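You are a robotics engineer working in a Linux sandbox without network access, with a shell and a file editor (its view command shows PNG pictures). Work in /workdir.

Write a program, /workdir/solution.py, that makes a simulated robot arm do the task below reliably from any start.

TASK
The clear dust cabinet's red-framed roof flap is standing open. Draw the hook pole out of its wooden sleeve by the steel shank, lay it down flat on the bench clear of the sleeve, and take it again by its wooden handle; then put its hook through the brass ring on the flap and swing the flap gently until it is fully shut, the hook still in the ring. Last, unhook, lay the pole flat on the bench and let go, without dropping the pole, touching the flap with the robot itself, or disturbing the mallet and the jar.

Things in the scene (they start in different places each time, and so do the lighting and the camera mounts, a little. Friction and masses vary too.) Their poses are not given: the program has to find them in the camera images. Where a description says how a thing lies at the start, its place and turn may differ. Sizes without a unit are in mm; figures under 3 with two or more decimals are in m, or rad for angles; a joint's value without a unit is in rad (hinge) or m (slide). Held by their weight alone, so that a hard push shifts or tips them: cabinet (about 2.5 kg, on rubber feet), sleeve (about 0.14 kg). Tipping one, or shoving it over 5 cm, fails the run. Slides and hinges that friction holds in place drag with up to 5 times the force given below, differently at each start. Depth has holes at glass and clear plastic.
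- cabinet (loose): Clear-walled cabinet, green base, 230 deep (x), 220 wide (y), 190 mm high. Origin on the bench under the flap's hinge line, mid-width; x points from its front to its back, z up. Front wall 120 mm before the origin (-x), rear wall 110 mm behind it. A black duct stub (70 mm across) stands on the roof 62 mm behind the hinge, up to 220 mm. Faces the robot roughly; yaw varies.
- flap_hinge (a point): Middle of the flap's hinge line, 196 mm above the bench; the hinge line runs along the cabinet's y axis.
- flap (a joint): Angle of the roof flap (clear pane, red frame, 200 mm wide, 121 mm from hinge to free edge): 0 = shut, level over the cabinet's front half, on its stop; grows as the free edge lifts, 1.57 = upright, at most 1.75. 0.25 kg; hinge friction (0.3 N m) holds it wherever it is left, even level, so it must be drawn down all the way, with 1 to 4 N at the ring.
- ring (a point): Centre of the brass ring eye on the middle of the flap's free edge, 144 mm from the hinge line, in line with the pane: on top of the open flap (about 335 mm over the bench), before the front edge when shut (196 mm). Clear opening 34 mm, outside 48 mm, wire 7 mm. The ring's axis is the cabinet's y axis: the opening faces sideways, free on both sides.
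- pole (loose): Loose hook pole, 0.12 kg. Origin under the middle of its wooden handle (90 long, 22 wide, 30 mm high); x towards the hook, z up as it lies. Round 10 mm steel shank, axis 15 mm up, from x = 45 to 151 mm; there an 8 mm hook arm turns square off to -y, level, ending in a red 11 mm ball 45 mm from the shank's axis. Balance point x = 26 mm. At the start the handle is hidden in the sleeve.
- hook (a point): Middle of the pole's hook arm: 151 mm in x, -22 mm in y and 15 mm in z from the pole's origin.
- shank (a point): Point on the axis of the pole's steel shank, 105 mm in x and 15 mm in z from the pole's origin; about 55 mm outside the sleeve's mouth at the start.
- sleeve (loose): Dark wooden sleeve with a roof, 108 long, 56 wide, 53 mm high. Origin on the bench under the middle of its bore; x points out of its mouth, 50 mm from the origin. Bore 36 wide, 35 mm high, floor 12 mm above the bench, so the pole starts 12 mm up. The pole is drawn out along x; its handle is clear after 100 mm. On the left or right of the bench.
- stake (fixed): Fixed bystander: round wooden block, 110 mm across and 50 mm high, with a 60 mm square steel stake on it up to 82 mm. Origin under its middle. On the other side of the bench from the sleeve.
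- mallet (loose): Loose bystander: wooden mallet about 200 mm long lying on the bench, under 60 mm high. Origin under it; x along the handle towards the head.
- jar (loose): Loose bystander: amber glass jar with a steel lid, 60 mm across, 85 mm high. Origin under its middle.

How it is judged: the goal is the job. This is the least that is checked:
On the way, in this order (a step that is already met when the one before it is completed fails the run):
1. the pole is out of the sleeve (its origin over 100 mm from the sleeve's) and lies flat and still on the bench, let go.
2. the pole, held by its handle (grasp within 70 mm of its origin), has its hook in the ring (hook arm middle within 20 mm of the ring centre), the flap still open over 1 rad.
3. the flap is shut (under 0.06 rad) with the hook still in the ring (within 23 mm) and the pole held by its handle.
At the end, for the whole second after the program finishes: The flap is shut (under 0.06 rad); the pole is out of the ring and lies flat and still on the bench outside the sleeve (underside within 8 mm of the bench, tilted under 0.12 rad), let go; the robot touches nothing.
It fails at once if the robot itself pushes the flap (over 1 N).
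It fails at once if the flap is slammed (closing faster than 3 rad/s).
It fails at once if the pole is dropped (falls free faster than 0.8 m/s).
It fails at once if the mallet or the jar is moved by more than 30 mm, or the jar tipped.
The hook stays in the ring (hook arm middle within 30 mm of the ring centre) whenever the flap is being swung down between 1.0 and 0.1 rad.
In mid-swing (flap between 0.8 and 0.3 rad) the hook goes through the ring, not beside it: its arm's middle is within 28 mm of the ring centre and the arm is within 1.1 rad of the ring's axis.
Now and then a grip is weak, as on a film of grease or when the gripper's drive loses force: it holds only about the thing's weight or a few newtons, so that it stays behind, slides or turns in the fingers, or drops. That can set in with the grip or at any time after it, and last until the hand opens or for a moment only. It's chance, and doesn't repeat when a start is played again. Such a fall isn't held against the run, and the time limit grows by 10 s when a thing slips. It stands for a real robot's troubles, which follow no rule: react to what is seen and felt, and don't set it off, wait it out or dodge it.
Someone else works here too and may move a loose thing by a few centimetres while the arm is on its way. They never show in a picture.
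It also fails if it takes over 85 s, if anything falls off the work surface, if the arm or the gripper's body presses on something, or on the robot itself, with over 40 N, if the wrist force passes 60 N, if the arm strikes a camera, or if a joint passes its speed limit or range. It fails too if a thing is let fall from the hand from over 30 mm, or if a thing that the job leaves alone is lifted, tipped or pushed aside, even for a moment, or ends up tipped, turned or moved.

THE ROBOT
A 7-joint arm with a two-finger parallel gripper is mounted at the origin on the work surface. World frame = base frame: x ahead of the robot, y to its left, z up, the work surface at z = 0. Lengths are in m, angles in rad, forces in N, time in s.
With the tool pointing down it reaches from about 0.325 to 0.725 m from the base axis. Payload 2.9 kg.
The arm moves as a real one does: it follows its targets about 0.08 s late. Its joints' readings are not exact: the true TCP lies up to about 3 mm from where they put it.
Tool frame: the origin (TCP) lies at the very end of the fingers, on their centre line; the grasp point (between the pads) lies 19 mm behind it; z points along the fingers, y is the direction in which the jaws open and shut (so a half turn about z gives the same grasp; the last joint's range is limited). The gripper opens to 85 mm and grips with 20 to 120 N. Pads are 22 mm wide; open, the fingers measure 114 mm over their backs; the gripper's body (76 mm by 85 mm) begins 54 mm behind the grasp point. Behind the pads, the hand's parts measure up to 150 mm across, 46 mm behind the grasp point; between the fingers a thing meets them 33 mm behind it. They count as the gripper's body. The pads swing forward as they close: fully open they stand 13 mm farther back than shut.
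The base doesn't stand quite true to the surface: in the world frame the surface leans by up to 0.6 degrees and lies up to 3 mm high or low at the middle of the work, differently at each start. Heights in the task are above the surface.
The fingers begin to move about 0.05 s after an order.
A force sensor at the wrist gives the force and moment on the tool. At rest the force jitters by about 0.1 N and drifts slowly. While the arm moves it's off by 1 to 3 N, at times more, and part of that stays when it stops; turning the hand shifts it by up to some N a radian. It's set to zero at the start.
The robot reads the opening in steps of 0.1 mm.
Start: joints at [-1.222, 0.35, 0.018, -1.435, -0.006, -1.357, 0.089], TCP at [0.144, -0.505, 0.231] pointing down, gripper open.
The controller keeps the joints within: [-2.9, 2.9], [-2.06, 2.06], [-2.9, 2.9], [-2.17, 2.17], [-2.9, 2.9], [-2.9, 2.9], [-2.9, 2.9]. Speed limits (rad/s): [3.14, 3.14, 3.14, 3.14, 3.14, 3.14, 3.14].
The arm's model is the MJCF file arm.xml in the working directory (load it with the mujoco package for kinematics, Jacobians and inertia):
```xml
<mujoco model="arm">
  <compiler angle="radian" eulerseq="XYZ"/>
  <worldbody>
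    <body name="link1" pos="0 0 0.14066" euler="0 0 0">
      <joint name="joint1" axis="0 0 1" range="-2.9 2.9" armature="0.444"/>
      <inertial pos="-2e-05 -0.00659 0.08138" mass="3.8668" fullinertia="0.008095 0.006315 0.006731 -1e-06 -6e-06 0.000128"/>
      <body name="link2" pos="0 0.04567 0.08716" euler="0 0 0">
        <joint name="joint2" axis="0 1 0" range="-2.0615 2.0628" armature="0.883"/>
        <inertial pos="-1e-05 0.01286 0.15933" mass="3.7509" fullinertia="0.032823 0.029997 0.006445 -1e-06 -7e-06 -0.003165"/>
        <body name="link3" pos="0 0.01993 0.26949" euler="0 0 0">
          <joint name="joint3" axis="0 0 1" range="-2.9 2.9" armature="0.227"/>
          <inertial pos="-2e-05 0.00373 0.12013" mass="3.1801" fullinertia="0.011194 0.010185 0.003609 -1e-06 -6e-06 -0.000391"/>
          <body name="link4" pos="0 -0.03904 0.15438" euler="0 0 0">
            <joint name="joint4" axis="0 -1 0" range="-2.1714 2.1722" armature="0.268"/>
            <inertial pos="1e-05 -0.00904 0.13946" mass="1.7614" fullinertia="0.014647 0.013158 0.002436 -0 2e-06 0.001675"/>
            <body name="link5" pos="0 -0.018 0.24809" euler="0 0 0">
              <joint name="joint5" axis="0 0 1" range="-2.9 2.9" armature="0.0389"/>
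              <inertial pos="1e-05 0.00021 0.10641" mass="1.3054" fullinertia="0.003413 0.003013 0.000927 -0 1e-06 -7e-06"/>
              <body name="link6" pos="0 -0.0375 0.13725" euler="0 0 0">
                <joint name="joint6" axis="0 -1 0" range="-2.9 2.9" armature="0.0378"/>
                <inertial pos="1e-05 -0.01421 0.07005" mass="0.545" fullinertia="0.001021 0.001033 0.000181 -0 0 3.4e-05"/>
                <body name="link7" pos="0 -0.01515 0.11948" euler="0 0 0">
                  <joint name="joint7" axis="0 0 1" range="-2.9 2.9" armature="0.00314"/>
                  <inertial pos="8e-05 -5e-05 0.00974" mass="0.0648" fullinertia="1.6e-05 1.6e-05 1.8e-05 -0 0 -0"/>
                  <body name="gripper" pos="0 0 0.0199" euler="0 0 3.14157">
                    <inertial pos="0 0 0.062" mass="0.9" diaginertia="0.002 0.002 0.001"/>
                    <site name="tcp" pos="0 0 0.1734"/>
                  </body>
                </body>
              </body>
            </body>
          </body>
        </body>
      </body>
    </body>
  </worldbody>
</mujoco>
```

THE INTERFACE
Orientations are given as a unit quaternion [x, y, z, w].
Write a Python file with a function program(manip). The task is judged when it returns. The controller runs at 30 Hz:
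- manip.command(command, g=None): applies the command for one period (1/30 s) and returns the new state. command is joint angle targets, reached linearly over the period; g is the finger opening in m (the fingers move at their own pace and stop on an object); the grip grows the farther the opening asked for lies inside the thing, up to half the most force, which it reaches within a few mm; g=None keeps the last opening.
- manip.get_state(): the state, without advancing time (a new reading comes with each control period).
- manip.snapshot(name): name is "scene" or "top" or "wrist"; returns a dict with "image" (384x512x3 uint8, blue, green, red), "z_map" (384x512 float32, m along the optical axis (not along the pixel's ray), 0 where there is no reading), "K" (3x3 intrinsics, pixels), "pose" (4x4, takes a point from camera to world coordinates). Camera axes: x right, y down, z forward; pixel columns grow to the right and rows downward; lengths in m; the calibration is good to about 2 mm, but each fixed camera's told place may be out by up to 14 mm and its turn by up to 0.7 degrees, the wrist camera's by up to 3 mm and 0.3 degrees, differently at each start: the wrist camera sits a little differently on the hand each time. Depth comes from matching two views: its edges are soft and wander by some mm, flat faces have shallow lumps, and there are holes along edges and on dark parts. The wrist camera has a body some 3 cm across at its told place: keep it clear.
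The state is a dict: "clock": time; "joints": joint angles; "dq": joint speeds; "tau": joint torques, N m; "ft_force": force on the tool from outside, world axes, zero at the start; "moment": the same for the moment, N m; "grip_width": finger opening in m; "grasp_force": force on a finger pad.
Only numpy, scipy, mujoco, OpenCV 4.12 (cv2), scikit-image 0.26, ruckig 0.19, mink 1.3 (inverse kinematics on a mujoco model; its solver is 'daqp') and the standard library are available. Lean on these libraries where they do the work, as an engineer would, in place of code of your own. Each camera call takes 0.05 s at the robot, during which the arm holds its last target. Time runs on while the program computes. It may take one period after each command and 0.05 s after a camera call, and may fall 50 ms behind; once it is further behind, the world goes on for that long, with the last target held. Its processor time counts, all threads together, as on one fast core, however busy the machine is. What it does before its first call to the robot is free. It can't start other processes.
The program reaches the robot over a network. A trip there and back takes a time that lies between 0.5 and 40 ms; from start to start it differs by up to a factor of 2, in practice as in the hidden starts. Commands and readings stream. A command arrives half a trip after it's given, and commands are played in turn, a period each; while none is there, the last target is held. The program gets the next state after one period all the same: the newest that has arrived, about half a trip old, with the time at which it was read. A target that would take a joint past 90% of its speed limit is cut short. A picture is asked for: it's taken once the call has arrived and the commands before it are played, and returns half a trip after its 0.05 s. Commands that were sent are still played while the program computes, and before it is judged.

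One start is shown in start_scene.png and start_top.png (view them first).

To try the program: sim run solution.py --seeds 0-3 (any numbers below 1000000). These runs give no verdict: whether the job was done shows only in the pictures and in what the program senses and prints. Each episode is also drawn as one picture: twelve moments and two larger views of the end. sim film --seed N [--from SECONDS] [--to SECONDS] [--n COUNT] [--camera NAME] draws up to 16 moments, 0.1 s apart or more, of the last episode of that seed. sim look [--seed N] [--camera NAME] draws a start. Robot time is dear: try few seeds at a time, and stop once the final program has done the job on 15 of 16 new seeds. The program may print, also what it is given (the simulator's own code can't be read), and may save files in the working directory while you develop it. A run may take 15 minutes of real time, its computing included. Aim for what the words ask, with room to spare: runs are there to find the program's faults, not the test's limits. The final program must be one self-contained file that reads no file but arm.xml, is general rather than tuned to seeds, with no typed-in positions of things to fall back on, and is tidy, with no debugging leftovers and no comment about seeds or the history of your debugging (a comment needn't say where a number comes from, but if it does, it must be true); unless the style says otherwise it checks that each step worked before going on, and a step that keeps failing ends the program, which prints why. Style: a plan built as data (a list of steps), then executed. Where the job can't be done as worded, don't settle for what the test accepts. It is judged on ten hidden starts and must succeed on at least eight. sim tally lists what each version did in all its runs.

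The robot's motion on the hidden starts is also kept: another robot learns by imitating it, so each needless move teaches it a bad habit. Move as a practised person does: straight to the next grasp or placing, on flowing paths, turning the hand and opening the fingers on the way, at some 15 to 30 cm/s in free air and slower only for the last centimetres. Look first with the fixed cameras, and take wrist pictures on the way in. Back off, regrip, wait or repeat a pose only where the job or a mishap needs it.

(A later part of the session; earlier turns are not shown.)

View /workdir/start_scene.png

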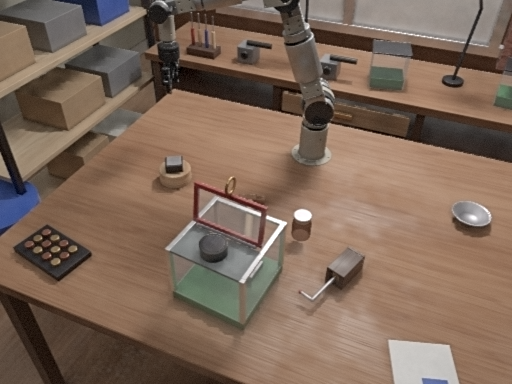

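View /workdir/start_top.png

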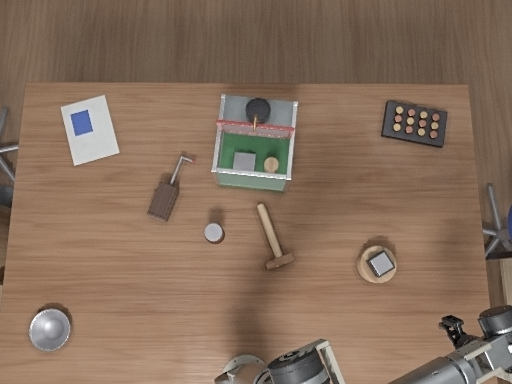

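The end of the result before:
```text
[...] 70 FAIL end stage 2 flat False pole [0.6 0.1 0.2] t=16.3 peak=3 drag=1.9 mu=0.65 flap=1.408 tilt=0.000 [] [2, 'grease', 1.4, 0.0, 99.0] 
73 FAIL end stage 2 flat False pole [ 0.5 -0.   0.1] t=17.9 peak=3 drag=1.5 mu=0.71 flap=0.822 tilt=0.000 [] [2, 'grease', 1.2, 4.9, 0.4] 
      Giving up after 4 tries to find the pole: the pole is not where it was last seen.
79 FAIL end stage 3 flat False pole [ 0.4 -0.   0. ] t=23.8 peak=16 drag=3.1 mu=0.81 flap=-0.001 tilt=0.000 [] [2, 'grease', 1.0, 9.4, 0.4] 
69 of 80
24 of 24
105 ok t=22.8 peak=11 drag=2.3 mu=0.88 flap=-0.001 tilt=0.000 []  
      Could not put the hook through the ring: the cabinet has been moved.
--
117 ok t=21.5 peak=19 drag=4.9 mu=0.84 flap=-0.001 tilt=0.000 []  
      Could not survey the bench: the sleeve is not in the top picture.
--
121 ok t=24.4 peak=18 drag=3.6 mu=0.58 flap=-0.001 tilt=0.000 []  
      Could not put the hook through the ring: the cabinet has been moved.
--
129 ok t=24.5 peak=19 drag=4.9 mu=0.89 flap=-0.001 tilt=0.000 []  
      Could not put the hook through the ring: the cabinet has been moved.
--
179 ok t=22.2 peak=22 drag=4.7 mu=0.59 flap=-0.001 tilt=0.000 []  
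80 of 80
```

```bash
cd /workdir && wc -l solution.py && sed -n 1,480p solution.py
```

```bash
cd /workdir && sed -n 480,1000p solution.py
```

```text
1249 solution.py
"""Shut the dust cabinet's roof flap with the hook pole.

The job is the list PLAN at the end of this file. Every step checks its result and raises Mishap if
it did not work. The list RECOVERY then brings things to a known state, and PLAN is gone through
again, leaving out the steps that are no longer needed.

The top camera gives the layout, and wrist pictures taken on the way in give the exact poses. The
handle is taken with the fingers slanted towards the hook, so that the wrist camera has the hook and
the ring in one picture. Poses are 4x4 matrices in the world frame; units are m, rad, N and s.
"""
from collections import Counter, namedtuple
from contextlib import suppress
from itertools import product

import cv2
import mink
import mujoco
import numpy as np
import ruckig
from scipy.interpolate import CubicSpline
from scipy.optimize import least_squares
from scipy.spatial import cKDTree
from scipy.spatial.transform import Rotation

PERIOD = 1 / 30
FREE_SPEED, NEAR_SPEED, FINE_SPEED = 0.27, 0.15, 0.08
MAX_JOINT_SPEED = 2.0
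TURN_RADIUS = 0.22      # a turn of 1 rad is paced like a move of this length
MARGIN = 0.035          # clearance kept from things where the layout allows it
BUMP_FORCE = 14.0       # in free air, this force means that the hand has run into something
WORK_FORCE = 30.0       # the same while the hook works the flap
FIRM_GRIP = 25.0        # pad force below which the grip counts as weak
WEAK_HOLD = 6.0         # a grip that slips under less than this force is weak
OPENING = 0.042
SLANT, MAX_SLANT = 0.68, 0.85       # of the fingers on the handle; beyond the second the hand meets the bench
MAX_TRIES = 4

AXIS_HEIGHT, TAIL_X, HOOK_X, HOOK_Y = 0.015, -0.045, 0.151, -0.022
SHANK_WIDTH, HANDLE_WIDTH = 0.010, 0.022
MOUTH_X, BORE_FLOOR, SLEEVE_HEIGHT = 0.050, 0.012, 0.053
HINGE_HEIGHT, RING_REACH = 0.196, 0.144
RING_PLAY = 0.013       # from the ring's centre to where the hook arm bears on the wire
BESIDE_RING = 0.046     # sideways offset of the hook at which its ball is clear of the ring
STIFF_DRAG = 6.0        # force at the ring above which the hinge counts as stiff
TIP_UP_SPAN = 0.03      # of flap angle, over which the pole is tipped up


class Mishap(Exception):
    """A step did not work; the message says why."""


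# ---------------------------------------------------------------- geometry

def pose(x=0.0, y=0.0, z=0.0, yaw=0.0, pitch=0.0, roll=0.0):
    """One pose, or an array of poses if any argument is an array."""
    values = np.stack(np.broadcast_arrays(x, y, z, yaw, pitch, roll), axis=-1)
    rows = values.reshape(-1, 6)
    poses = np.tile(np.eye(4), (len(rows), 1, 1))
    poses[:, :3, :3] = Rotation.from_euler("ZYX", rows[:, 3:]).as_matrix()
    poses[:, :3, 3] = rows[:, :3]
    return poses.reshape(values.shape[:-1] + (4, 4))


def pose_grid(**axes):
    """The poses for all combinations of the given values."""
    return pose(**{name: values.ravel() for name, values in zip(axes, np.meshgrid(*axes.values()))})


def spread(reach, step):
    count = round(reach / step)
    return np.arange(-count, count + 1) * step


def place(frame, points):
    """Points given in a frame (or in each of many), in the frame's parent."""
    return np.asarray(points) @ np.swapaxes(frame[..., :3, :3], -1, -2) + frame[..., None, :3, 3]


def local(frame, points):
    return (points - frame[:3, 3]) @ frame[:3, :3]


def heading(frame):
    return np.arctan2(frame[..., 1, 0], frame[..., 0, 0])


def distance(a, b):
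    return np.linalg.norm(a[..., :3, 3] - b[..., :3, 3], axis=-1)


def turn(a, b):
    """The rotation vector that turns pose a into pose b; either may be an array of poses."""
    return Rotation.from_matrix(b[..., :3, :3] @ np.swapaxes(a[..., :3, :3], -1, -2)).as_rotvec()


def between(a, b, share):
    """The poses on the straight way from a to b, for an array of goals or a column of shares."""
    rotations = Rotation.from_rotvec(share * turn(a, b)).as_matrix()
    poses = np.tile(a, (len(rotations), 1, 1))
    poses[:, :3, :3] = rotations @ a[:3, :3]
    poses[:, :3, 3] += share * (b[..., :3, 3] - a[:3, 3])
    return poses


def slant_of(grip):
    """How far the fingers point from straight down towards the hook."""
    return np.arctan2(grip[0, 2], -grip[2, 2])


def raised(frame, height):
    return pose(z=height) @ frame


inv = np.linalg.inv
DOWN = pose(roll=np.pi)
HOOK = pose(HOOK_X, HOOK_Y, AXIS_HEIGHT)
CORNER = pose(HOOK_X, 0, AXIS_HEIGHT)       # where the hook arm leaves the shank
PADS = pose(z=-0.013)                       # about which a slipping pole turns, in the tool's frame


def grip_on_axis(x, depth, slant=0.0, lean=0.0):
    """Tool pose in the pole's frame, with the fingertips `depth` past the pole's axis."""
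    return pose(x, 0, AXIS_HEIGHT, roll=lean) @ pose(pitch=-slant) @ DOWN @ pose(z=depth)


HANDLE_GRIP = grip_on_axis(0.031, 0.005, SLANT)


# ---------------------------------------------------------------- shapes, as signed distances

def to_box(p, centre, half):
    over = np.abs(p - centre) - half
    return np.linalg.norm(np.maximum(over, 0), axis=-1) + np.minimum(over.max(axis=-1), 0)


def to_rod(p, start, end, radius):
    """For a rod along one of the axes, with start <= end."""
    return np.linalg.norm(p - np.clip(p, start, end), axis=-1) - radius


def to_pole(p):
    p = p - (0, 0, AXIS_HEIGHT)
    ball = (HOOK_X, -0.045, 0)
    return np.min([to_box(p, 0, (0.045, 0.011, 0.015)), to_rod(p, 0, (HOOK_X, 0, 0), 0.005),
                   to_rod(p, ball, (HOOK_X, 0, 0), 0.004), to_rod(p, ball, ball, 0.0055)], axis=0)


def to_sleeve(p):
    return to_box(p, (-0.004, 0, 0.0265), (0.054, 0.028, 0.0265))


def to_ring(p):
    """In the flap's frame: origin on the hinge, the pane along -x."""
    return np.hypot(np.hypot(p[..., 0] + RING_REACH, p[..., 2]) - 0.0205, p[..., 1]) - 0.0035


def flap_frame(cabinet, angle):
    return cabinet @ pose(z=HINGE_HEIGHT, pitch=angle)


def to_cabinet(points, cabinet, angle):
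    """The whole cabinet: body, duct stub, flap and ring."""
    p, f = local(cabinet, points), local(flap_frame(cabinet, angle), points)
    body = to_box(p, (-0.005, 0, 0.095), (0.115, 0.110, 0.095))
    duct = np.maximum(np.hypot(p[..., 0] - 0.062, p[..., 1]) - 0.035, p[..., 2] - 0.220)
    flap = to_box(f, (-0.0605, 0, 0), (0.0605, 0.100, 0.005))
    return np.min([body, duct, flap, to_ring(f)], axis=0)


# Spheres (x, y, z, radius) that cover the pole, the hand and the links near it.
POLE_SPHERES = np.array([(x, 0, AXIS_HEIGHT, 0.015) for x in (-0.035, -0.012, 0.012, 0.035)]
                        + [(x, 0, AXIS_HEIGHT, 0.007) for x in (0.07, 0.095, 0.12, HOOK_X)]
                        + [(HOOK_X, y, AXIS_HEIGHT, 0.007) for y in (-0.022, -0.045)])
LINK_SPHERES = {"link6": np.array([(0, y, 0, 0.047) for y in (-0.005, 0.035, 0.075)]),
                "link5": np.array([(0, 0, z, 0.045) for z in (-0.12, -0.06, 0.0, 0.06)])}


def hand_spheres(opening):
    half = opening / 2
    finger = [(half + 0.004, -0.011, 0.012), (half + 0.005, -0.030, 0.013), (half + 0.016, -0.052, 0.018),
              (0.036 + half / 2, -0.073, 0.018), (0.050, -0.095, 0.020)]
    body = [(-0.105, 0.043), (-0.150, 0.045), (-0.200, 0.033), (-0.250, 0.033), (-0.305, 0.040)]
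    return np.array([(0, side * y, z, r) for y, z, r in finger for side in (-1, 1)]
                    + [(0, 0, z, r) for z, r in body])


# ---------------------------------------------------------------- vision

class Picture:
    """A depth picture as points in the world, without the smeared pixels along edges."""

    def __init__(self, shot, stride):
        self.depth, self.K, self.camera = shot["z_map"], shot["K"], shot["pose"]
        nearest = cv2.erode(np.where(self.depth > 0, self.depth, np.float32(99)), np.ones((3, 3), np.uint8))
        crisp = (self.depth > 0) & (self.depth - nearest < 0.001 + 0.011 * self.depth)
        rows, columns = (stride * index for index in np.nonzero(crisp[::stride, ::stride]))
        rays = np.column_stack([columns, rows, np.ones(len(rows))]) @ inv(self.K).T
        self.points = place(self.camera, rays * self.depth[rows, columns, None])

    def on_thin_things(self, points):
        """Those of the points that lie on something narrower than the handle, such as the shank."""
        depth = cv2.medianBlur(self.depth, 3)
        p = local(self.camera, points) @ self.K.T
        size = int(0.017 * self.K[0, 0] / np.median(p[:, 2])) | 1
        relief = cv2.morphologyEx(depth, cv2.MORPH_BLACKHAT, np.ones((size, size), np.uint8))
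        columns, rows = np.rint(p[:, :2] / p[:, 2:]).astype(int).T
        return points[relief[rows, columns] > 0.008]

    def behind(self, points):
        """How far behind each point the camera saw a surface; NaN where it saw none."""
        p = local(self.camera, points) @ self.K.T
        depth = np.maximum(p[..., 2], 1e-3)
        column, row = (np.rint(p[..., i] / depth).astype(int) for i in (0, 1))
        height, width = self.depth.shape
        seen = self.depth[row.clip(0, height - 1), column.clip(0, width - 1)]
        inside = (row >= 0) & (row < height) & (column >= 0) & (column < width)
        return np.where(inside & (seen > 0), seen - depth, np.nan)


def thinned(points, count):
    return points[::max(1, len(points) // count)]


def fit_plane(points):
    """Coefficients of the bench's plane z = a x + b y + c, from points of which most lie on it."""
    points = thinned(points[np.abs(points[:, 2]) < 0.03], 2500)
    rows = np.column_stack([points[:, :2], np.ones(len(points))])
    plane = np.array([0, 0, np.median(points[:, 2])])
    for _ in range(4):
        error = np.abs(points[:, 2] - rows @ plane)
        near = error < 3 * np.median(error)
        plane = np.linalg.lstsq(rows[near], points[near, 2], rcond=None)[0]
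    return plane


def height_over(plane, points):
    return points[..., 2] - points[..., :2] @ plane[:2] - plane[2]


def fit_shape(to_shape, points, camera, lengths, tolerances):
    """The small changes to a shape that put the points on the side of it that faces the camera.

    to_shape(points, changes) gives signed distances, and `lengths` turns each change into a distance.
    Stray points are ignored, and what the points leave open stays unchanged.
    """
    lengths, moves = np.array(lengths), np.zeros(len(lengths))
    rays = points - camera[:3, 3]
    sunk = points + 0.003 * rays / np.linalg.norm(rays, axis=1, keepdims=True)
    # Points sunk along their rays draw the middle of a thin part in, and can't settle on its far side.
    for sample, depth, tolerance in [*((sunk[::2], 0.003, t) for t in tolerances[:-1]), (points, 0.0, tolerances[-1])]:
        def misfit(more):
            return np.concatenate([to_shape(sample, (moves + more) / lengths) + depth, 0.2 * (moves + more)])
        moves = moves + least_squares(misfit, np.zeros(len(moves)), loss="cauchy", f_scale=tolerance,
                                      x_scale=0.01, ftol=5e-3, max_nfev=10).x
    return moves / lengths


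# Probes (x, y, z, thickness) inside the pole, and probes in the air beside it.
SOLID_PROBES = np.array([(x, 0, AXIS_HEIGHT, 0.013) for x in np.linspace(0.055, HOOK_X, 8)]
                        + [(HOOK_X, y, AXIS_HEIGHT, 0.013) for y in (-0.012, -0.023, -0.034, -0.045)]
                        + [(x, y, 0.020, 0.026) for x in (-0.03, 0.005, 0.039) for y in (-0.006, 0.006)])
AIR_PROBES = np.array([(x, y, AXIS_HEIGHT) for x in (0.062, 0.095, 0.13) for y in (-0.012, 0.012)]
                      + [(HOOK_X + 0.012, y, AXIS_HEIGHT) for y in (0, -0.03)])


def pole_evidence(picture, poles):
    """For each pole pose, how many probes the picture confirms and how many it contradicts."""
    solid = picture.behind(place(poles, SOLID_PROBES[:, :3]))
    air = picture.behind(place(poles, AIR_PROBES))
    confirmed = ((solid < 0.003) & (solid > -SOLID_PROBES[:, 3])).sum(axis=-1)
    return confirmed, (solid >= 0.003).sum(axis=-1) + (np.abs(air + 0.003) < 0.008).sum(axis=-1)


def pole_guesses(steel, rolls):
    """Pole poses with the hook's corner at one of the points and the shank through another."""
    steel = thinned(steel, 60) - (0, 0, 0.004)
    along = steel[:, None] - steel
    length = np.linalg.norm(along, axis=-1)
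    first, second = np.nonzero((length > 0.05) & (length < 0.105))
    x, y, z = along[first, second].T
    axes = pose(*steel[first].T, yaw=np.arctan2(y, x), pitch=np.arctan2(-z, np.hypot(x, y)))
    return (axes[:, None] @ (pose(roll=np.array(rolls)) @ inv(CORNER))).reshape(-1, 4, 4)


def fit_pole(picture, points, guesses, may_roll=True):
    """The pole's pose, refined from the best of the guesses; None if the picture doesn't bear it out."""
    if len(guesses) == 0:
        return None
    confirmed, contradicted = pole_evidence(picture, guesses)
    pole = guesses[np.argmax(confirmed - contradicted)]
    middle = pose(0.1, 0, AXIS_HEIGHT)
    points = points[np.linalg.norm(points - (pole @ middle)[:3, 3], axis=1) < 0.15]
    points = thinned(points[to_pole(local(pole, points)) < 0.008], 350)
    if len(points) < 40:
        return None

    def moved(change):
        return pole @ middle @ pose(*change) @ inv(middle)

    pole = moved(fit_shape(lambda p, change: to_pole(local(moved(change), p)), points, picture.camera,
                           (1, 1, 1, 0.06, 0.06, 0.06)[:6 if may_roll else 5], (0.003, 0.0015)))
    confirmed, contradicted = pole_evidence(picture, pole)
    return pole if confirmed >= 8 and contradicted <= 2 else None


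def fit_cabinet(points, camera, cabinet, angle, tolerance):
    """The cabinet's pose and the flap's angle, refined from a guess; None if they don't fit the points."""
    points = points[(points[:, 2] > 0.175) & (np.linalg.norm(points - cabinet[:3, 3] - (0, 0, 0.22), axis=1) < 0.24)]
    points = thinned(points, 400)
    if len(points) < 60:
        return None

    def to_moved(p, change):
        return to_cabinet(p, cabinet @ pose(*change[:4]), angle + change[4])

    for tolerances in ((2 * tolerance, tolerance), (0.02, 2 * tolerance, tolerance)):
        if len(tolerances) == 3 or np.median(np.abs(to_moved(points, np.zeros(5)))) < 3 * tolerance:
            change = fit_shape(to_moved, points, camera, (1, 1, 1, 0.1, 0.1), tolerances)
            if np.mean(np.abs(to_moved(points, change)) < 2 * tolerance) > 0.85:
                return cabinet @ pose(*change[:4]), angle + change[4]
    return None


def blobs(points, cell=0.008):
    """The points, split into groups that hang together when seen from above."""
    if len(points) == 0:
        return []
    cells = ((points[:, :2] - points[:, :2].min(axis=0)) / cell).astype(int)
    mask = np.zeros(cells.max(axis=0) + 1, np.uint8)
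    mask[tuple(cells.T)] = 1
    count, labels = cv2.connectedComponents(mask)
    groups = [points[labels[tuple(cells.T)] == label] for label in range(1, count)]
    return sorted((group for group in groups if len(group) >= 40), key=len, reverse=True)


def outline(points):
    """The smallest rectangle round the points: its pose (x lengthwise), its length and its width."""
    (x, y), (length, width), degrees = cv2.minAreaRect(points[:, :2].astype(np.float32))
    yaw = np.radians(degrees) + (np.pi / 2 if width > length else 0)
    return pose(x, y, yaw=yaw), max(length, width), min(length, width)


def spot_cabinet(points):
    """A first guess of the cabinet's pose, from its top rails and the open flap's free edge."""
    for rails in blobs(points[np.abs(points[:, 2] - 0.188) < 0.012], cell=0.05):
        middle, length, width = outline(rails)
        above = points[(np.abs(local(middle, points) - (0, 0, 0.285)) < (0.14, 0.14, 0.035)).all(axis=1)]
        if abs(length - 0.23) < 0.04 and abs(width - 0.22) < 0.04 and len(above) >= 8:
            edge = outline(above)[0][:3, 0]
            turned = middle @ pose(yaw=np.arange(4) * np.pi / 2)
            facing = turned[turned[:, :2, 0] @ middle[:2, 3] > 0]
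            return facing[np.argmin(np.abs(facing[:, :3, 0] @ edge))] @ pose(0.005)
    raise Mishap("the cabinet with its open flap is not in the top picture")


def spot_sleeve(points):
    """The sleeve's pose, from its roof and the end at which the shank comes out."""
    for roof in blobs(points[np.abs(points[:, 2] - SLEEVE_HEIGHT) < 0.010]):
        middle, length, width = outline(roof)
        if abs(length - 0.104) < 0.02 and abs(width - 0.052) < 0.016:
            low = points[(np.abs(points - middle[:3, 3] - (0, 0, 0.025)) < (0.2, 0.2, 0.014)).all(axis=1)]
            ways = middle @ pose(yaw=np.add.outer((0, np.pi), spread(0.3, 0.02)).ravel()) @ pose(0.004)
            return max(ways, key=lambda way: np.exp(-(to_rod(
                local(way, low), (0.07, 0, 0), (HOOK_X, 0, 1), 0) / 0.008) ** 2).sum())
    raise Mishap("the sleeve is not in the top picture")


class Scene:
    """What is known of the bench and of the things on it."""

    def __init__(self):
        self.plane = np.zeros(3)
        self.top_offset = np.zeros(3)       # correction of the top camera's told place
        self.cabinet = self.flap = self.sleeve = self.pole = None
        self.bystanders = np.empty((0, 3))
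        self.bystander_tree = self.bench_tree = None

    def on_bench(self, x, y, yaw, height=0.0):
        """Pose or poses lying true to the bench."""
        a, b, c = self.plane
        return pose(x, y, a * x + b * y + c + height, pitch=-a, roll=b) @ pose(yaw=yaw)

    def levelled(self, frame, height=0.0):
        return self.on_bench(frame[0, 3], frame[1, 3], heading(frame), height)

    def height(self, frame):
        return height_over(self.plane, frame[..., :3, 3])

    def ring(self, angle=None):
        return flap_frame(self.cabinet, self.flap if angle is None else angle) @ pose(-RING_REACH)

    def pole_in_sleeve(self):
        handle = local(self.sleeve, place(self.pole, [(x, 0, AXIS_HEIGHT) for x in (TAIL_X - 0.004, 0)]))
        return to_sleeve(handle).min() < -0.001 and abs(np.sin(heading(self.pole) - heading(self.sleeve))) < 0.5

    def pole_roll(self):
        return np.arctan2(self.pole[2, 1], self.pole[2, 2])

    def pole_flat(self):
        return self.pole[2, 2] > np.cos(0.08) and abs(self.height(self.pole)) < 0.005

    def overview(self, picture):
        """A fixed camera's points over the work area, with heights taken from the bench it sees."""
        points = picture.points + self.top_offset
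        reach = np.hypot(points[:, 0], points[:, 1])
        points = points[(points[:, 0] > 0.1) & (reach > 0.2) & (reach < 1.0)]
        points[:, 2] = height_over(fit_plane(points), points)
        return points[points[:, 2] > -0.02]

    def strangers(self, points):
        """Those of the points that stand on the bench and belong to neither cabinet nor sleeve."""
        points = points[(points[:, 2] > 0.013) & (points[:, 2] < 0.11)]
        return points[(to_cabinet(points, self.cabinet, self.flap) > 0.025)
                      & (to_sleeve(local(self.sleeve, points)) > 0.02)]

    def add_bystanders(self, points):
        points = self.strangers(points)
        groups = blobs(points[to_pole(local(self.pole, points)) > 0.03])
        self.set_bystanders(np.vstack([self.bystanders, *(group[::3] for group in groups)]))

    def set_bystanders(self, points):
        self.bystanders = points
        columns = [points * (1, 1, share) for share in (1, 0.7, 0.4, 0.15)]
        self.bystander_tree = cKDTree(np.vstack(columns))

    def shift(self, offset):
        """Move what the top camera saw, once the wrist camera has shown by how much it is out."""
        self.top_offset += offset
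        self.cabinet = pose(*offset) @ self.cabinet
        self.set_bystanders(self.bystanders + offset)

    def clearance(self, centres, radii):
        """The least gap between things and a set of spheres, for each of any number of sets."""
        gaps = np.min([self.bystander_tree.query(centres, distance_upper_bound=0.1)[0],
                       to_cabinet(centres, self.cabinet, self.flap),
                       to_sleeve(local(self.sleeve, centres)) + 0.02], axis=0)
        return (gaps - radii).min(axis=-1)


# ---------------------------------------------------------------- motion

class Kinematics:
    """Inverse kinematics that keeps the elbow up and the forearm untwisted."""

    def __init__(self):
        model = mujoco.MjModel.from_xml_path("arm.xml")
        model.joint("joint4").range[1] = -0.15      # the elbow must never straighten through
        self.config = mink.Configuration(model)
        self.reach = mink.FrameTask("tcp", "site", position_cost=1.0, orientation_cost=0.3)
        self.posture = mink.PostureTask(model, cost=[0, 0, 0.01, 0, 0.007, 0, 0])
        self.posture.set_target(np.zeros(7))
        self.limits = [mink.ConfigurationLimit(model, min_distance_from_limits=0.04)]

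    def tool(self, joints):
        self.config.update(joints)
        return self.config.get_transform_frame_to_world("tcp", "site").as_matrix()

    def solve(self, joints, tool, iterations=2):
        self.config.update(joints)
        self.reach.set_target(mink.SE3.from_matrix(tool))
        for _ in range(iterations):
            change = mink.solve_ik(self.config, [self.reach, self.posture], 1.0, "daqp",
                                   damping=3e-4, limits=self.limits)
            self.config.integrate_inplace(change / max(1.0, np.abs(change).max() / 0.5), 1.0)
        return self.config.q.copy()

    def rehearse(self, joints, tools):
        """For each tool pose, the centres of the link spheres and how much reach is to spare."""
        centres, spare = [], []
        for tool in tools:
            for _ in range(8):
                joints = self.solve(joints, tool, 1)
                error = np.abs(self.reach.compute_error(self.config)).max()
                if error < 0.004:
                    break
            bend = -joints[3]
            spare.append(min(0.13 * (bend - 0.2), 0.5 * (2.13 - bend)) if error < 0.004 else -0.1)
            centres.append(np.vstack([
                place(self.config.get_transform_frame_to_world(link, "body").as_matrix(), spheres[:, :3])
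                for link, spheres in LINK_SPHERES.items()]))
```

```text
                for link, spheres in LINK_SPHERES.items()]))
        return np.array(centres), np.array(spare)


class Stroke:
    """A rest-to-rest move through a list of poses. Strokes that overlap in time add up."""

    def __init__(self, poses, speed):
        poses = np.array(poses)
        to_go = np.hstack([poses[-1, :3, 3] - poses[:, :3, 3], turn(poses, poses[-1])])
        steps = np.diff(to_go, axis=0)
        lengths = np.hypot(np.linalg.norm(steps[:, :3], axis=1), TURN_RADIUS * np.linalg.norm(steps[:, 3:], axis=1))
        along = np.concatenate([[0], np.cumsum(lengths + 1e-7)])
        self.curve = CubicSpline(along, to_go)
        request, self.profile = ruckig.InputParameter(1), ruckig.Trajectory(1)
        request.target_position = [along[-1]]
        request.max_velocity, request.max_acceleration, request.max_jerk = [speed], [0.9], [6.0]
        ruckig.Ruckig(1).calculate(request, self.profile)
        self.time_left = self.profile.duration
        self.braking_time = (self.profile.duration - self.profile.profiles[0][0].t[3]) / 2

    def to_go(self):
        return self.curve(self.profile.at_time(self.profile.duration - max(self.time_left, 0))[0][0])


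class Arm:
    """Plays strokes on the robot, and watches the wrist force and the grip meanwhile."""

    def __init__(self, manip, kinematics):
        self.manip, self.kinematics = manip, kinematics
        self.state = manip.get_state()
        self.joints = np.array(self.state["joints"])
        self.goal = self.target = kinematics.tool(self.joints)
        self.camera = inv(self.goal) @ manip.snapshot("wrist")["pose"]
        self.strokes = []
        self.joint_speed = 0.0
        self.opening = OPENING
        self.held_width = None
        self.expect_firm = False
        self.force, self.force_limit = np.zeros(3), BUMP_FORCE

    def look(self, camera):
        """Take a picture. The target is held meanwhile, so a stroke under way is played a little ahead."""
        if self.strokes:
            self.tick(pace=1.8)
        picture = Picture(self.manip.snapshot(camera), 2 if camera == "wrist" else 1)
        if self.strokes:
            self.tick(pace=1.5)
        return picture

    def tool_in(self, picture):
        return picture.camera @ inv(self.camera)

    def tick(self, pace=1.0):
        """Send one command. The strokes are slowed if they would drive a joint too fast."""
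        pace = min(pace, MAX_JOINT_SPEED / max(self.joint_speed, 0.1))
        self.target = self.goal.copy()
        for stroke in reversed(self.strokes):
            stroke.time_left -= pace * PERIOD
            to_go = stroke.to_go()
            self.target[:3, 3] -= to_go[:3]
            self.target[:3, :3] = Rotation.from_rotvec(-to_go[3:]).as_matrix() @ self.target[:3, :3]
        self.strokes = [stroke for stroke in self.strokes if stroke.time_left > 0]
        joints = self.kinematics.solve(self.joints, self.target)
        self.joints, self.joint_speed = joints, np.abs(joints - self.joints).max() / (pace * PERIOD)
        self.state = self.manip.command(self.joints, self.opening)
        self.force = 0.5 * (self.force + self.state["ft_force"])

    def step(self):
        """One period, with an eye on the force and the grip."""
        self.tick()
        if np.linalg.norm(self.force) > self.force_limit:
            self.freeze()
            raise Mishap("the hand met an unexpected force")
        if self.held_width is not None and self.state["grip_width"] < self.held_width - 0.005:
            raise Mishap("the pole slipped out of the fingers")
        if self.expect_firm and self.state["grasp_force"] < FIRM_GRIP:
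            raise Mishap("the grip went weak")

    def start(self, poses, speed):
        """Add a stroke from the present goal through the poses."""
        poses = np.reshape(poses, (-1, 4, 4))
        self.strokes.append(Stroke([self.goal, *poses], speed))
        self.goal = poses[-1]

    def time_left(self):
        return max((stroke.time_left for stroke in self.strokes), default=0.0)

    def play(self, until=0.0):
        """Go on until the strokes have `until` seconds left."""
        while self.time_left() > until:
            self.step()

    def move(self, poses, speed, overlap=0.0):
        """Make a stroke, but return `overlap` braking times before its end, to blend into the next one."""
        self.start(poses, speed)
        self.play(overlap * self.strokes[-1].braking_time)

    def settle(self, periods=3):
        for _ in range(periods):
            self.tick()

    def brake(self):
        for pace in (0.8, 0.6, 0.4, 0.2):
            if self.strokes:
                self.tick(pace)
        self.goal, self.strokes = self.target, []

    def freeze(self):
        """Stop where the arm is now, which is short of its target."""
        self.goal, self.strokes = self.kinematics.tool(np.array(self.state["joints"])), []
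        self.settle()


# ---------------------------------------------------------------- the job

class Job:
    """The robot, the scene and how the pole is held, with the looking and planning that steps share."""

    def __init__(self, manip):
        self.arm = Arm(manip, Kinematics())
        self.scene = Scene()
        self.held_by = None     # "shank" or "handle"
        self.grip = None        # the tool's pose in the pole's frame
        self.must_regrip = False
        self.swerve = 0.0       # of the draw
        self.spot = None        # where the pole is to be laid
        self.at_ring = False
        self.tip_up_at = None   # with a stiff hinge, the flap angle at which pulling changes to pushing
        self.shut = False

    def body(self, grip=None):
        """Spheres round the hand, its camera and, with a grip, the pole; in the tool's frame."""
        parts = [hand_spheres(OPENING if grip is None else HANDLE_WIDTH), [(*self.arm.camera[:3, 3], 0.025)]]
        if grip is not None:
            parts.append(np.column_stack([local(grip, POLE_SPHERES[:, :3]), POLE_SPHERES[:, 3]]))
        return np.vstack(parts)

    def hand_clearance(self, tools, grip=None):
        body = self.body(grip)
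        return self.scene.clearance(place(tools, body[:, :3]), body[:, 3])

    def arm_clearance(self, tools):
        """At each tool pose, the clearance of wrist and forearm, or the spare reach if that is less."""
        centres, spare = self.arm.kinematics.rehearse(self.arm.joints, tools)
        return np.minimum(spare, self.scene.clearance(centres, np.vstack(list(LINK_SPHERES.values()))[:, 3]))

    def route(self, goal):
        """The shortest of a family of smooth curves to the goal that keeps clear of everything."""
        start, s = self.arm.goal, np.linspace(0, 1, 17)[:, None]
        a, b = start[:3, 3], goal[:3, 3]
        span, outward = np.linalg.norm(b - a), (a + b) * (1, 1, 0) / np.linalg.norm((a + b)[:2])
        bends = [(np.array([0, 0, up_a]) + out * outward, np.array([0, 0, up_b]) + out * outward)
                 for out in (0, -0.04, -0.09, -0.15, -0.24, 0.06, 0.15)
                 for up_a, up_b in ((0, 0), (0.04, 0.04), (0.1, 0), (0, 0.1), (0.11, 0.11), (0.2, 0.2), (0.35, 0.35))]
        curves = [a + s * (b - a) + 3 * s * (1 - s) * ((1 - s) * first + s * second) for first, second in bends]
        curves.sort(key=lambda curve: np.linalg.norm(np.diff(curve, axis=0), axis=1).sum())
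        tools = between(start, goal, s)

        def room(gaps):
            """The clearance as a share of what is wanted, which is less near ends that are tight."""
            wanted = np.minimum(gaps[0] + 0.15 * span * s[:, 0], gaps[-1] + 0.15 * span * (1 - s[:, 0]))
            wanted = np.minimum(wanted - 0.002, MARGIN)
            return np.min(1 + (gaps - wanted) / np.maximum(wanted, 0.005))

        best, best_room = None, 0.25
        for curve in curves:
            tools[:, :3, 3] = curve
            share = room(self.hand_clearance(tools, self.grip if self.held_by else None))
            if share > best_room:
                gaps = self.arm_clearance(tools)
                share = min(share, room(gaps)) if gaps[-1] > 0 else 0
            if share > best_room:
                best, best_room = tools[1:].copy(), share + 0.05
            if best_room >= 1:
                break
        if best is None:
            raise Mishap("there is no clear way for the arm")
        return best

    def choose_draw(self):
        """A grip on the shank and a swerve for the draw: as upright and straight as leaves the arm clear."""
        pole, best, best_gap = self.scene.pole, None, -0.005
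        x = np.clip((inv(pole) @ self.scene.sleeve)[0, 3] + MOUTH_X + 0.032, 0.075, 0.115)
        options = product(spread(0.45, 0.15), (0.0, 0.3), spread(0.34, 0.17))
        for lean, slant, swerve in sorted(options, key=lambda angles: np.abs(angles) @ (1, 0.6, 0.5)):
            grip = grip_on_axis(x + 0.04 * slant, 0.008 - 0.005 * (abs(lean) + slant), slant, lean)
            draw = self.draw_path(swerve)[1::2]
            tools = np.array([raised(pole @ grip, 0.12), raised(pole @ grip, 0.05), pole @ grip, *(draw @ grip)])
            gap = min(self.hand_clearance(tools).min(), self.hand_clearance(tools[-1], grip) + 0.005)
            if gap > best_gap + 0.002:
                gap = min(gap, self.arm_clearance(tools).min())
            if gap > best_gap + 0.002:
                best, best_gap = (grip, swerve), gap
            if best_gap >= 0.75 * MARGIN:
                break
        if best is None:
            raise Mishap("there is no room to draw the pole out")
        return best

    def draw_path(self, swerve):
        """Pole poses just off the bore's floor; the swerve about the mouth grows as the handle comes free."""
        level = self.scene.levelled(self.scene.pole, BORE_FLOOR + 0.002)
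        mouth = (inv(level) @ self.scene.sleeve)[0, 3] + MOUTH_X
        share = np.linspace(0, 1, 7)[1:]
        length = max(mouth - TAIL_X + 0.014, 0.005)
        return level @ pose(mouth, yaw=swerve * share ** 2) @ pose(length * share - mouth)

    def choose_spot(self, start, grip, laying_grip):
        """The free place to lay the pole that is quickest to get to from a tool pose, and leaves room to take its handle."""
        scene, near = self.scene, start @ inv(grip)
        x, y, yaw = (values.ravel() for values in np.meshgrid(
            near[0, 3] + spread(0.7, 0.025), near[1, 3] + spread(0.7, 0.025), heading(near) + spread(3.0, 0.2)))
        askew = np.abs(yaw - np.arctan2(y, x) - 0.1)
        keep = np.flatnonzero((np.hypot(x, y) > 0.58) & (np.hypot(x, y) < 0.73) & (x > 0.2) & (askew < 0.6))
        keep = keep[np.hypot(x[keep] - scene.sleeve[0, 3], y[keep] - scene.sleeve[1, 3]) > (0.15 if self.shut else 0.125)]
        spots = scene.on_bench(x[keep], y[keep], yaw[keep])
        costs = distance(spots @ laying_grip, start) + 0.06 * np.abs(yaw[keep] - heading(near)) + 0.2 * askew[keep] ** 2
        for margin in (MARGIN, 0.5 * MARGIN):
            for batch in np.array_split(np.argsort(costs), max(1, len(costs) // 250)):
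                footprint = place(spots[batch], POLE_SPHERES[:, :3])
                batch = batch[(scene.clearance(footprint, POLE_SPHERES[:, 3]) > margin - 0.01)
                              & (to_sleeve(local(scene.sleeve, footprint)).min(axis=1) > 0.022)
                              & (scene.bench_tree.query(footprint[:, [0, -1], :2])[0].max(axis=1) < 0.03)]
                batch = batch[self.hand_clearance(spots[batch] @ HANDLE_GRIP) > margin][:80]
                if len(batch) == 0:
                    continue
                way = [self.hand_clearance(between(start, spots[batch] @ laying_grip, s), grip) for s in (0.35, 0.7, 1)]
                detours = 4 * np.maximum(margin - np.min(way, axis=0), 0)
                for spot in spots[batch[np.argsort(costs[batch] + detours)]]:
                    tools = np.array([raised(spot @ laying_grip, 0.04), spot @ laying_grip,
                                      raised(spot @ HANDLE_GRIP, 0.05), spot @ HANDLE_GRIP])
                    if self.hand_clearance(tools[1]) > margin and self.arm_clearance(tools).min() > margin:
                        return spot
        raise Mishap("there is no free place to lay the pole")

    def wrist_view(self):
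        """A wrist picture, the tool's pose in it, and its points other than the hand's own."""
        picture = self.arm.look("wrist")
        tool = self.arm.tool_in(picture)
        p = local(tool, picture.points)
        hand = (p[:, 2] < 0.006) & ((p[:, 0] < 0.018) | (p[:, 2] < -0.04) & (p[:, 0] < 0.045))
        return picture, tool, picture.points[~hand]

    def see_pole_lying(self):
        """Measure the bench, the pole and the sleeve round it; returns how far off the pole was."""
        scene = self.scene
        picture, _, points = self.wrist_view()
        height, scene.plane = scene.height(scene.pole), fit_plane(points)
        guess = raised(scene.pole, height - scene.height(scene.pole))
        heights = height_over(scene.plane, points)
        at_roof_height = np.abs(heights - SLEEVE_HEIGHT) < 0.007
        roof, points = points[at_roof_height], points[(heights > 0.006) & (heights < 0.12) & ~at_roof_height]
        pole = fit_pole(picture, points, guess[None])
        if pole is None and len(points):
            steel = picture.on_thin_things(points)
            steel = steel[(to_cabinet(steel, scene.cabinet, scene.flap) > 0.01)
                          & (np.linalg.norm(steel - (guess @ CORNER)[:3, 3], axis=1) < 0.3)]
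            pole = fit_pole(picture, points, pole_guesses(steel, [0.0]))
            if pole is None:
                fallen = pole_guesses(steel, spread(np.pi, np.pi / 8)[1:])
                above_bench = height_over(scene.plane, place(fallen, POLE_SPHERES[:, :3])).min(axis=1) > -0.002
                pole = fit_pole(picture, points, fallen[above_bench])
        if pole is None and self.arm.strokes:
            self.arm.play()
            self.arm.settle()
            return self.see_pole_lying()
        if pole is None:
            raise Mishap("the pole is not where it was last seen")
        scene.pole, level = pole, scene.levelled(pole)
        roof = local(level, roof)
        roof = roof[(np.abs(roof - (-0.02, 0, SLEEVE_HEIGHT)) < (0.09, 0.03, 0.004)).all(axis=1)]
        if len(roof) > 100 and np.ptp(roof[:, 1]) > 0.03:
            scene.sleeve = level @ pose(np.percentile(roof[:, 0], 99.5) + 0.002 - MOUTH_X)
        return distance(pole @ CORNER, guess @ CORNER) + 0.05 * np.linalg.norm(turn(guess, pole))

    def see_grip(self, view):
        """Measure how the pole sits in the hand; returns how far its hook has shifted."""
        picture, tool, points = view
        points = points[height_over(self.scene.plane, points) > 0.006]
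        guess, may_roll = tool @ inv(self.grip), self.held_by == "shank"
        pole = fit_pole(picture, points, guess[None], may_roll)
        if pole is None:
            slides = pose_grid(x=spread(0.07, 0.005), z=spread(0.028, 0.004))
            pivot = tool @ PADS @ DOWN
            turned = pivot @ pose(pitch=spread(1.8, 0.04)) @ inv(pivot) @ guess
            pole = fit_pole(picture, points, (turned[:, None] @ slides).reshape(-1, 4, 4), may_roll)
        if pole is None:
            raise Mishap("the pole is not seen in the hand")
        self.grip, self.scene.pole = inv(pole) @ tool, pole
        return distance(pole @ HOOK, guess @ HOOK)

    def see_hooking(self):
        """Measure the pole and the flap in one picture; returns how far the hook has shifted in the hand."""
        scene, view = self.scene, self.wrist_view()
        shift = self.see_grip(view)
        self.arm.tick()
        points = thinned(view[2][view[2][:, 2] > 0.175], 2000)
        found = fit_cabinet(points[to_pole(local(scene.pole, points)) > 0.008], view[0].camera,
                            scene.cabinet, scene.flap, 0.002)
        if found is None:
            raise Mishap("the cabinet is not where it was last seen")
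        scene.cabinet, scene.flap = found
        return shift

    def grip_usable(self):
        """Whether the pole is still held well enough by the middle of its handle to work with."""
        pads = (self.grip @ PADS)[:3, 3]
        return -0.015 < pads[0] < 0.045 and 0.008 < pads[2] < 0.034 and -0.3 < slant_of(self.grip) - SLANT < 0.25

    def hook_offset(self):
        """Where the hook was last seen, from the ring's centre, along the flap's axes."""
        return (inv(self.scene.ring()) @ self.scene.pole @ HOOK)[:3, 3]

    def pole_dip(self, angle):
        """The pole's pitch at a flap angle. It dips as the flap comes down, which keeps the wrist in reach.

        A stiff hinge would twist the pole in the fingers while it lies in line with the pane, so then
        it is tipped through that position with the flap at rest.
        """
        if self.tip_up_at is None:
            return np.interp(angle, (0.0, 1.5), (0.7, 0.0))
        at = self.tip_up_at
        return np.interp(angle, (0.0, at - TIP_UP_SPAN, at, 1.5), (0.75, at + 0.42, at - 0.45, 0.0))

    def hook_at(self, point, dip):
        """Tool pose with the hook at a point, its arm along the ring's axis and the pole at that pitch."""
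        hook = self.scene.cabinet @ pose(pitch=dip)
        hook[..., :3, 3] = point[..., :3, 3]
        return hook @ inv(HOOK) @ self.grip

    def near_ring(self, dip, back=0.0, left=0.0, up=0.0):
        """Tool pose with the hook off the ring's centre by that much, along the pole's own axes."""
        return self.hook_at(self.scene.ring() @ pose(pitch=dip - self.scene.flap) @ pose(-back, left, up), dip)

    def present_dip(self):
        return -np.arcsin((self.arm.goal @ inv(self.grip))[2, 0])

    def working(self, angle):
        """Tool pose that brings the flap to an angle, the hook bearing on the ring's wire.

        Near upright it bears towards the hinge, which presses the cabinet onto its feet so that it
        doesn't tip. With a stiff hinge it then bears so that the force runs more along the pole.
        """
        inward, loose = np.interp(angle, (0.7, 1.15), (0.0, 0.008)), 0.0
        if self.tip_up_at is not None:
            at = self.tip_up_at
            inward = inward + np.interp(angle, (at - TIP_UP_SPAN, at, 0.8), (0.005, -0.004, 0.0))
            loose = np.interp(at - angle, np.linspace(0, TIP_UP_SPAN, 4), (0, 0.008, 0.008, 0))
        ahead = np.sqrt(RING_PLAY ** 2 - inward ** 2) - loose
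        return self.hook_at(self.scene.ring(angle) @ pose(x=inward, z=-ahead), self.pole_dip(angle))

    def overview(self, camera):
        """What a fixed camera sees above the bench, apart from the robot's hand, and the camera's pose."""
        picture = self.arm.look(camera)
        points = self.scene.overview(picture)
        points = points[points[:, 2] > 0.012]
        hand = cKDTree(place(self.arm.target, self.body()[:, :3]))
        return points[np.isinf(hand.query(points, distance_upper_bound=0.07)[0])], picture.camera

    def review(self):
        """See with the top camera whether anything has been moved."""
        scene, (points, camera) = self.scene, self.overview("top")
        near = points[to_cabinet(points, scene.cabinet, scene.flap) < 0.05]
        scene.cabinet, scene.flap = (fit_cabinet(near, camera, scene.cabinet, scene.flap, 0.007)
                                     or (scene.cabinet, scene.flap))
        scene.add_bystanders(points)

    def close_on(self, part, width):
        """Close the fingers, and look round while they travel."""
        arm = self.arm
        arm.opening = 0.0
        arm.settle(2)
        self.review()
        for _ in range(20):
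            before = arm.state["grip_width"]
            arm.tick()
            if before - arm.state["grip_width"] < 0.0003 and arm.state["grasp_force"] > FIRM_GRIP:
                break
        if abs(arm.state["grip_width"] - width) > 0.004:
            raise Mishap(f"the fingers did not close on the {part}")
        if arm.state["grasp_force"] < FIRM_GRIP:
            raise Mishap(f"the grip on the {part} is weak")
        arm.held_width, arm.expect_firm = arm.state["grip_width"], True
        self.held_by, self.grip = part, inv(self.scene.pole) @ arm.goal

    def forget_grip(self):
        self.held_by = self.arm.held_width = self.spot = None
        self.must_regrip = self.at_ring = self.arm.expect_firm = False
        self.arm.force_limit = BUMP_FORCE

    def let_go(self):
        """Open the fingers a little, and fully once they have risen clear of the bench."""
        arm = self.arm
        arm.opening = min(arm.state["grip_width"] + 0.014, OPENING)
        self.forget_grip()
        for _ in range(20):
            arm.tick()
            if arm.state["grip_width"] > arm.opening - 0.005:
                break
        arm.move(raised(arm.goal, 0.035), NEAR_SPEED, overlap=1.0)
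        arm.opening = OPENING


# ---------------------------------------------------------------- steps

def survey(job):
    scene = job.scene
    picture = job.arm.look("top")
    points = scene.overview(picture)
    found = fit_cabinet(points, picture.camera, spot_cabinet(points), 1.5, 0.007)
    if found is None:
        raise Mishap("the cabinet can't be made out")
    scene.cabinet, scene.flap = found
    scene.sleeve = spot_sleeve(points[to_cabinet(points, *found) > 0.01])
    scene.pole = raised(scene.sleeve, BORE_FLOOR)
    scene.bench_tree = cKDTree(thinned(points[points[:, 2] < 0.04, :2], 12000))
    scene.add_bystanders(points)


def take_shank(job):
    arm, scene = job.arm, job.scene
    grip, job.swerve = job.choose_draw()
    if distance(arm.goal, scene.pole @ grip) > 0.15:
        arm.move(job.route(raised(scene.pole @ grip, 0.135)), FREE_SPEED, overlap=1.0)
        arm.move(raised(scene.pole @ grip, 0.075), NEAR_SPEED, overlap=1.5)
        told = scene.sleeve
        job.see_pole_lying()
        if distance(scene.sleeve, told) < 0.028 and not scene.top_offset.any():
            scene.shift((scene.sleeve - told)[:3, 3] * (1, 1, 0))
        else:
            grip, job.swerve = job.choose_draw()
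    for _ in range(MAX_TRIES):
        arm.move(raised(scene.pole @ grip, 0.038), NEAR_SPEED, overlap=1.3)
        if job.see_pole_lying() < 0.01:
            break
        grip, job.swerve = job.choose_draw()
    else:
        raise Mishap("the pole does not stay in one place")
    arm.move(scene.pole @ grip, FINE_SPEED)
    job.close_on("shank", SHANK_WIDTH)


def draw_out(job):
    path = job.draw_path(job.swerve)
    job.spot = job.choose_spot(path[-1] @ job.grip, job.grip, job.grip)
    job.arm.move(path @ job.grip, 0.13, overlap=1.2)
    if job.see_grip(job.wrist_view()) > 0.008:
        job.must_regrip = True
        raise Mishap("the pole slipped in the draw")
    job.scene.pole = path[-1]


def touchdown(spot, grip):
    """The pole's pose when it meets the bench: flat, or hook first if it droops in the fingers."""
    droop = max(slant_of(grip) - MAX_SLANT, 0.0)
    return raised(spot, 0.001 - min(0.009, 0.1 * droop)) @ CORNER @ pose(pitch=droop) @ inv(CORNER), droop


def lay_down(job):
    arm, scene = job.arm, job.scene
    pole = arm.goal @ inv(job.grip)
    if job.spot is None:
        job.spot = job.choose_spot(arm.goal, job.grip, HANDLE_GRIP if job.held_by == "handle" else job.grip)
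    spot = job.spot
    if distance(pole, spot) < 0.12 and not job.must_regrip:
        arm.move(job.route(raised(spot @ job.grip, 0.012)), FREE_SPEED, overlap=0.9)
    else:
        hover = 0.15 if job.must_regrip and scene.height(pole) > 0.1 else 0.04
        arm.move(job.route(raised(touchdown(spot, job.grip)[0] @ job.grip, hover)), FREE_SPEED, overlap=1.0)
        view = job.wrist_view()
        scene.plane = fit_plane(view[2])
        job.see_grip(view)
        spot = scene.levelled(spot)
    pole, droop = touchdown(spot, job.grip)
    arm.expect_firm = False
    arm.move(pole @ job.grip, FINE_SPEED)
    if droop:
        pitched = spot @ CORNER @ pose(pitch=droop * np.linspace(0.9, 0, 10)) @ inv(CORNER)
        tools = np.tile(arm.goal, (10, 1, 1))
        tools[:, :3, 3] += (pitched @ job.grip @ PADS - arm.goal @ PADS)[:, :3, 3]
        tools[:, 2, 3] = np.maximum(tools[:, 2, 3], spot[2, 3] + 0.014)
        arm.force_limit = WORK_FORCE
        arm.move(tools, FINE_SPEED)
    arm.settle(2)
    scene.pole = spot
    job.let_go()


def take_handle(job):
    arm, scene = job.arm, job.scene
    for _ in range(MAX_TRIES):
        arm.move(job.route(raised(scene.levelled(scene.pole) @ HANDLE_GRIP, 0.04)), FREE_SPEED, overlap=0.9)
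        off = job.see_pole_lying()
        if scene.pole_in_sleeve() or not scene.pole_flat() or job.hand_clearance(scene.pole @ HANDLE_GRIP) < 0.005:
            raise Mishap("the pole does not lie flat and free")
        if off < 0.01:
            break
    else:
        raise Mishap("the pole does not stay in one place")
    arm.move(scene.levelled(scene.pole) @ HANDLE_GRIP, FINE_SPEED)
    job.close_on("handle", HANDLE_WIDTH)


def hook_ring(job):
    arm, scene = job.arm, job.scene

    def check_grip():
        if job.see_hooking() > 0.008 or not job.grip_usable():
            job.must_regrip = True
            raise Mishap("the pole has shifted in the fingers")

    job.tip_up_at = None
    dip = job.pole_dip(scene.flap)
    if scene.height(arm.goal) < 0.05:
        arm.move(raised(arm.goal, 0.05), FREE_SPEED, overlap=1.0)
    arm.move(job.route(job.near_ring(dip, 0.055, BESIDE_RING + 0.008, 0.03)), FREE_SPEED, overlap=1.1)
    check_grip()
    ring = scene.ring()
    if (inv(ring) @ arm.goal @ inv(job.grip) @ HOOK)[1, 3] < BESIDE_RING - 0.012:
        raise Mishap("the ring is farther to the left than expected")
```

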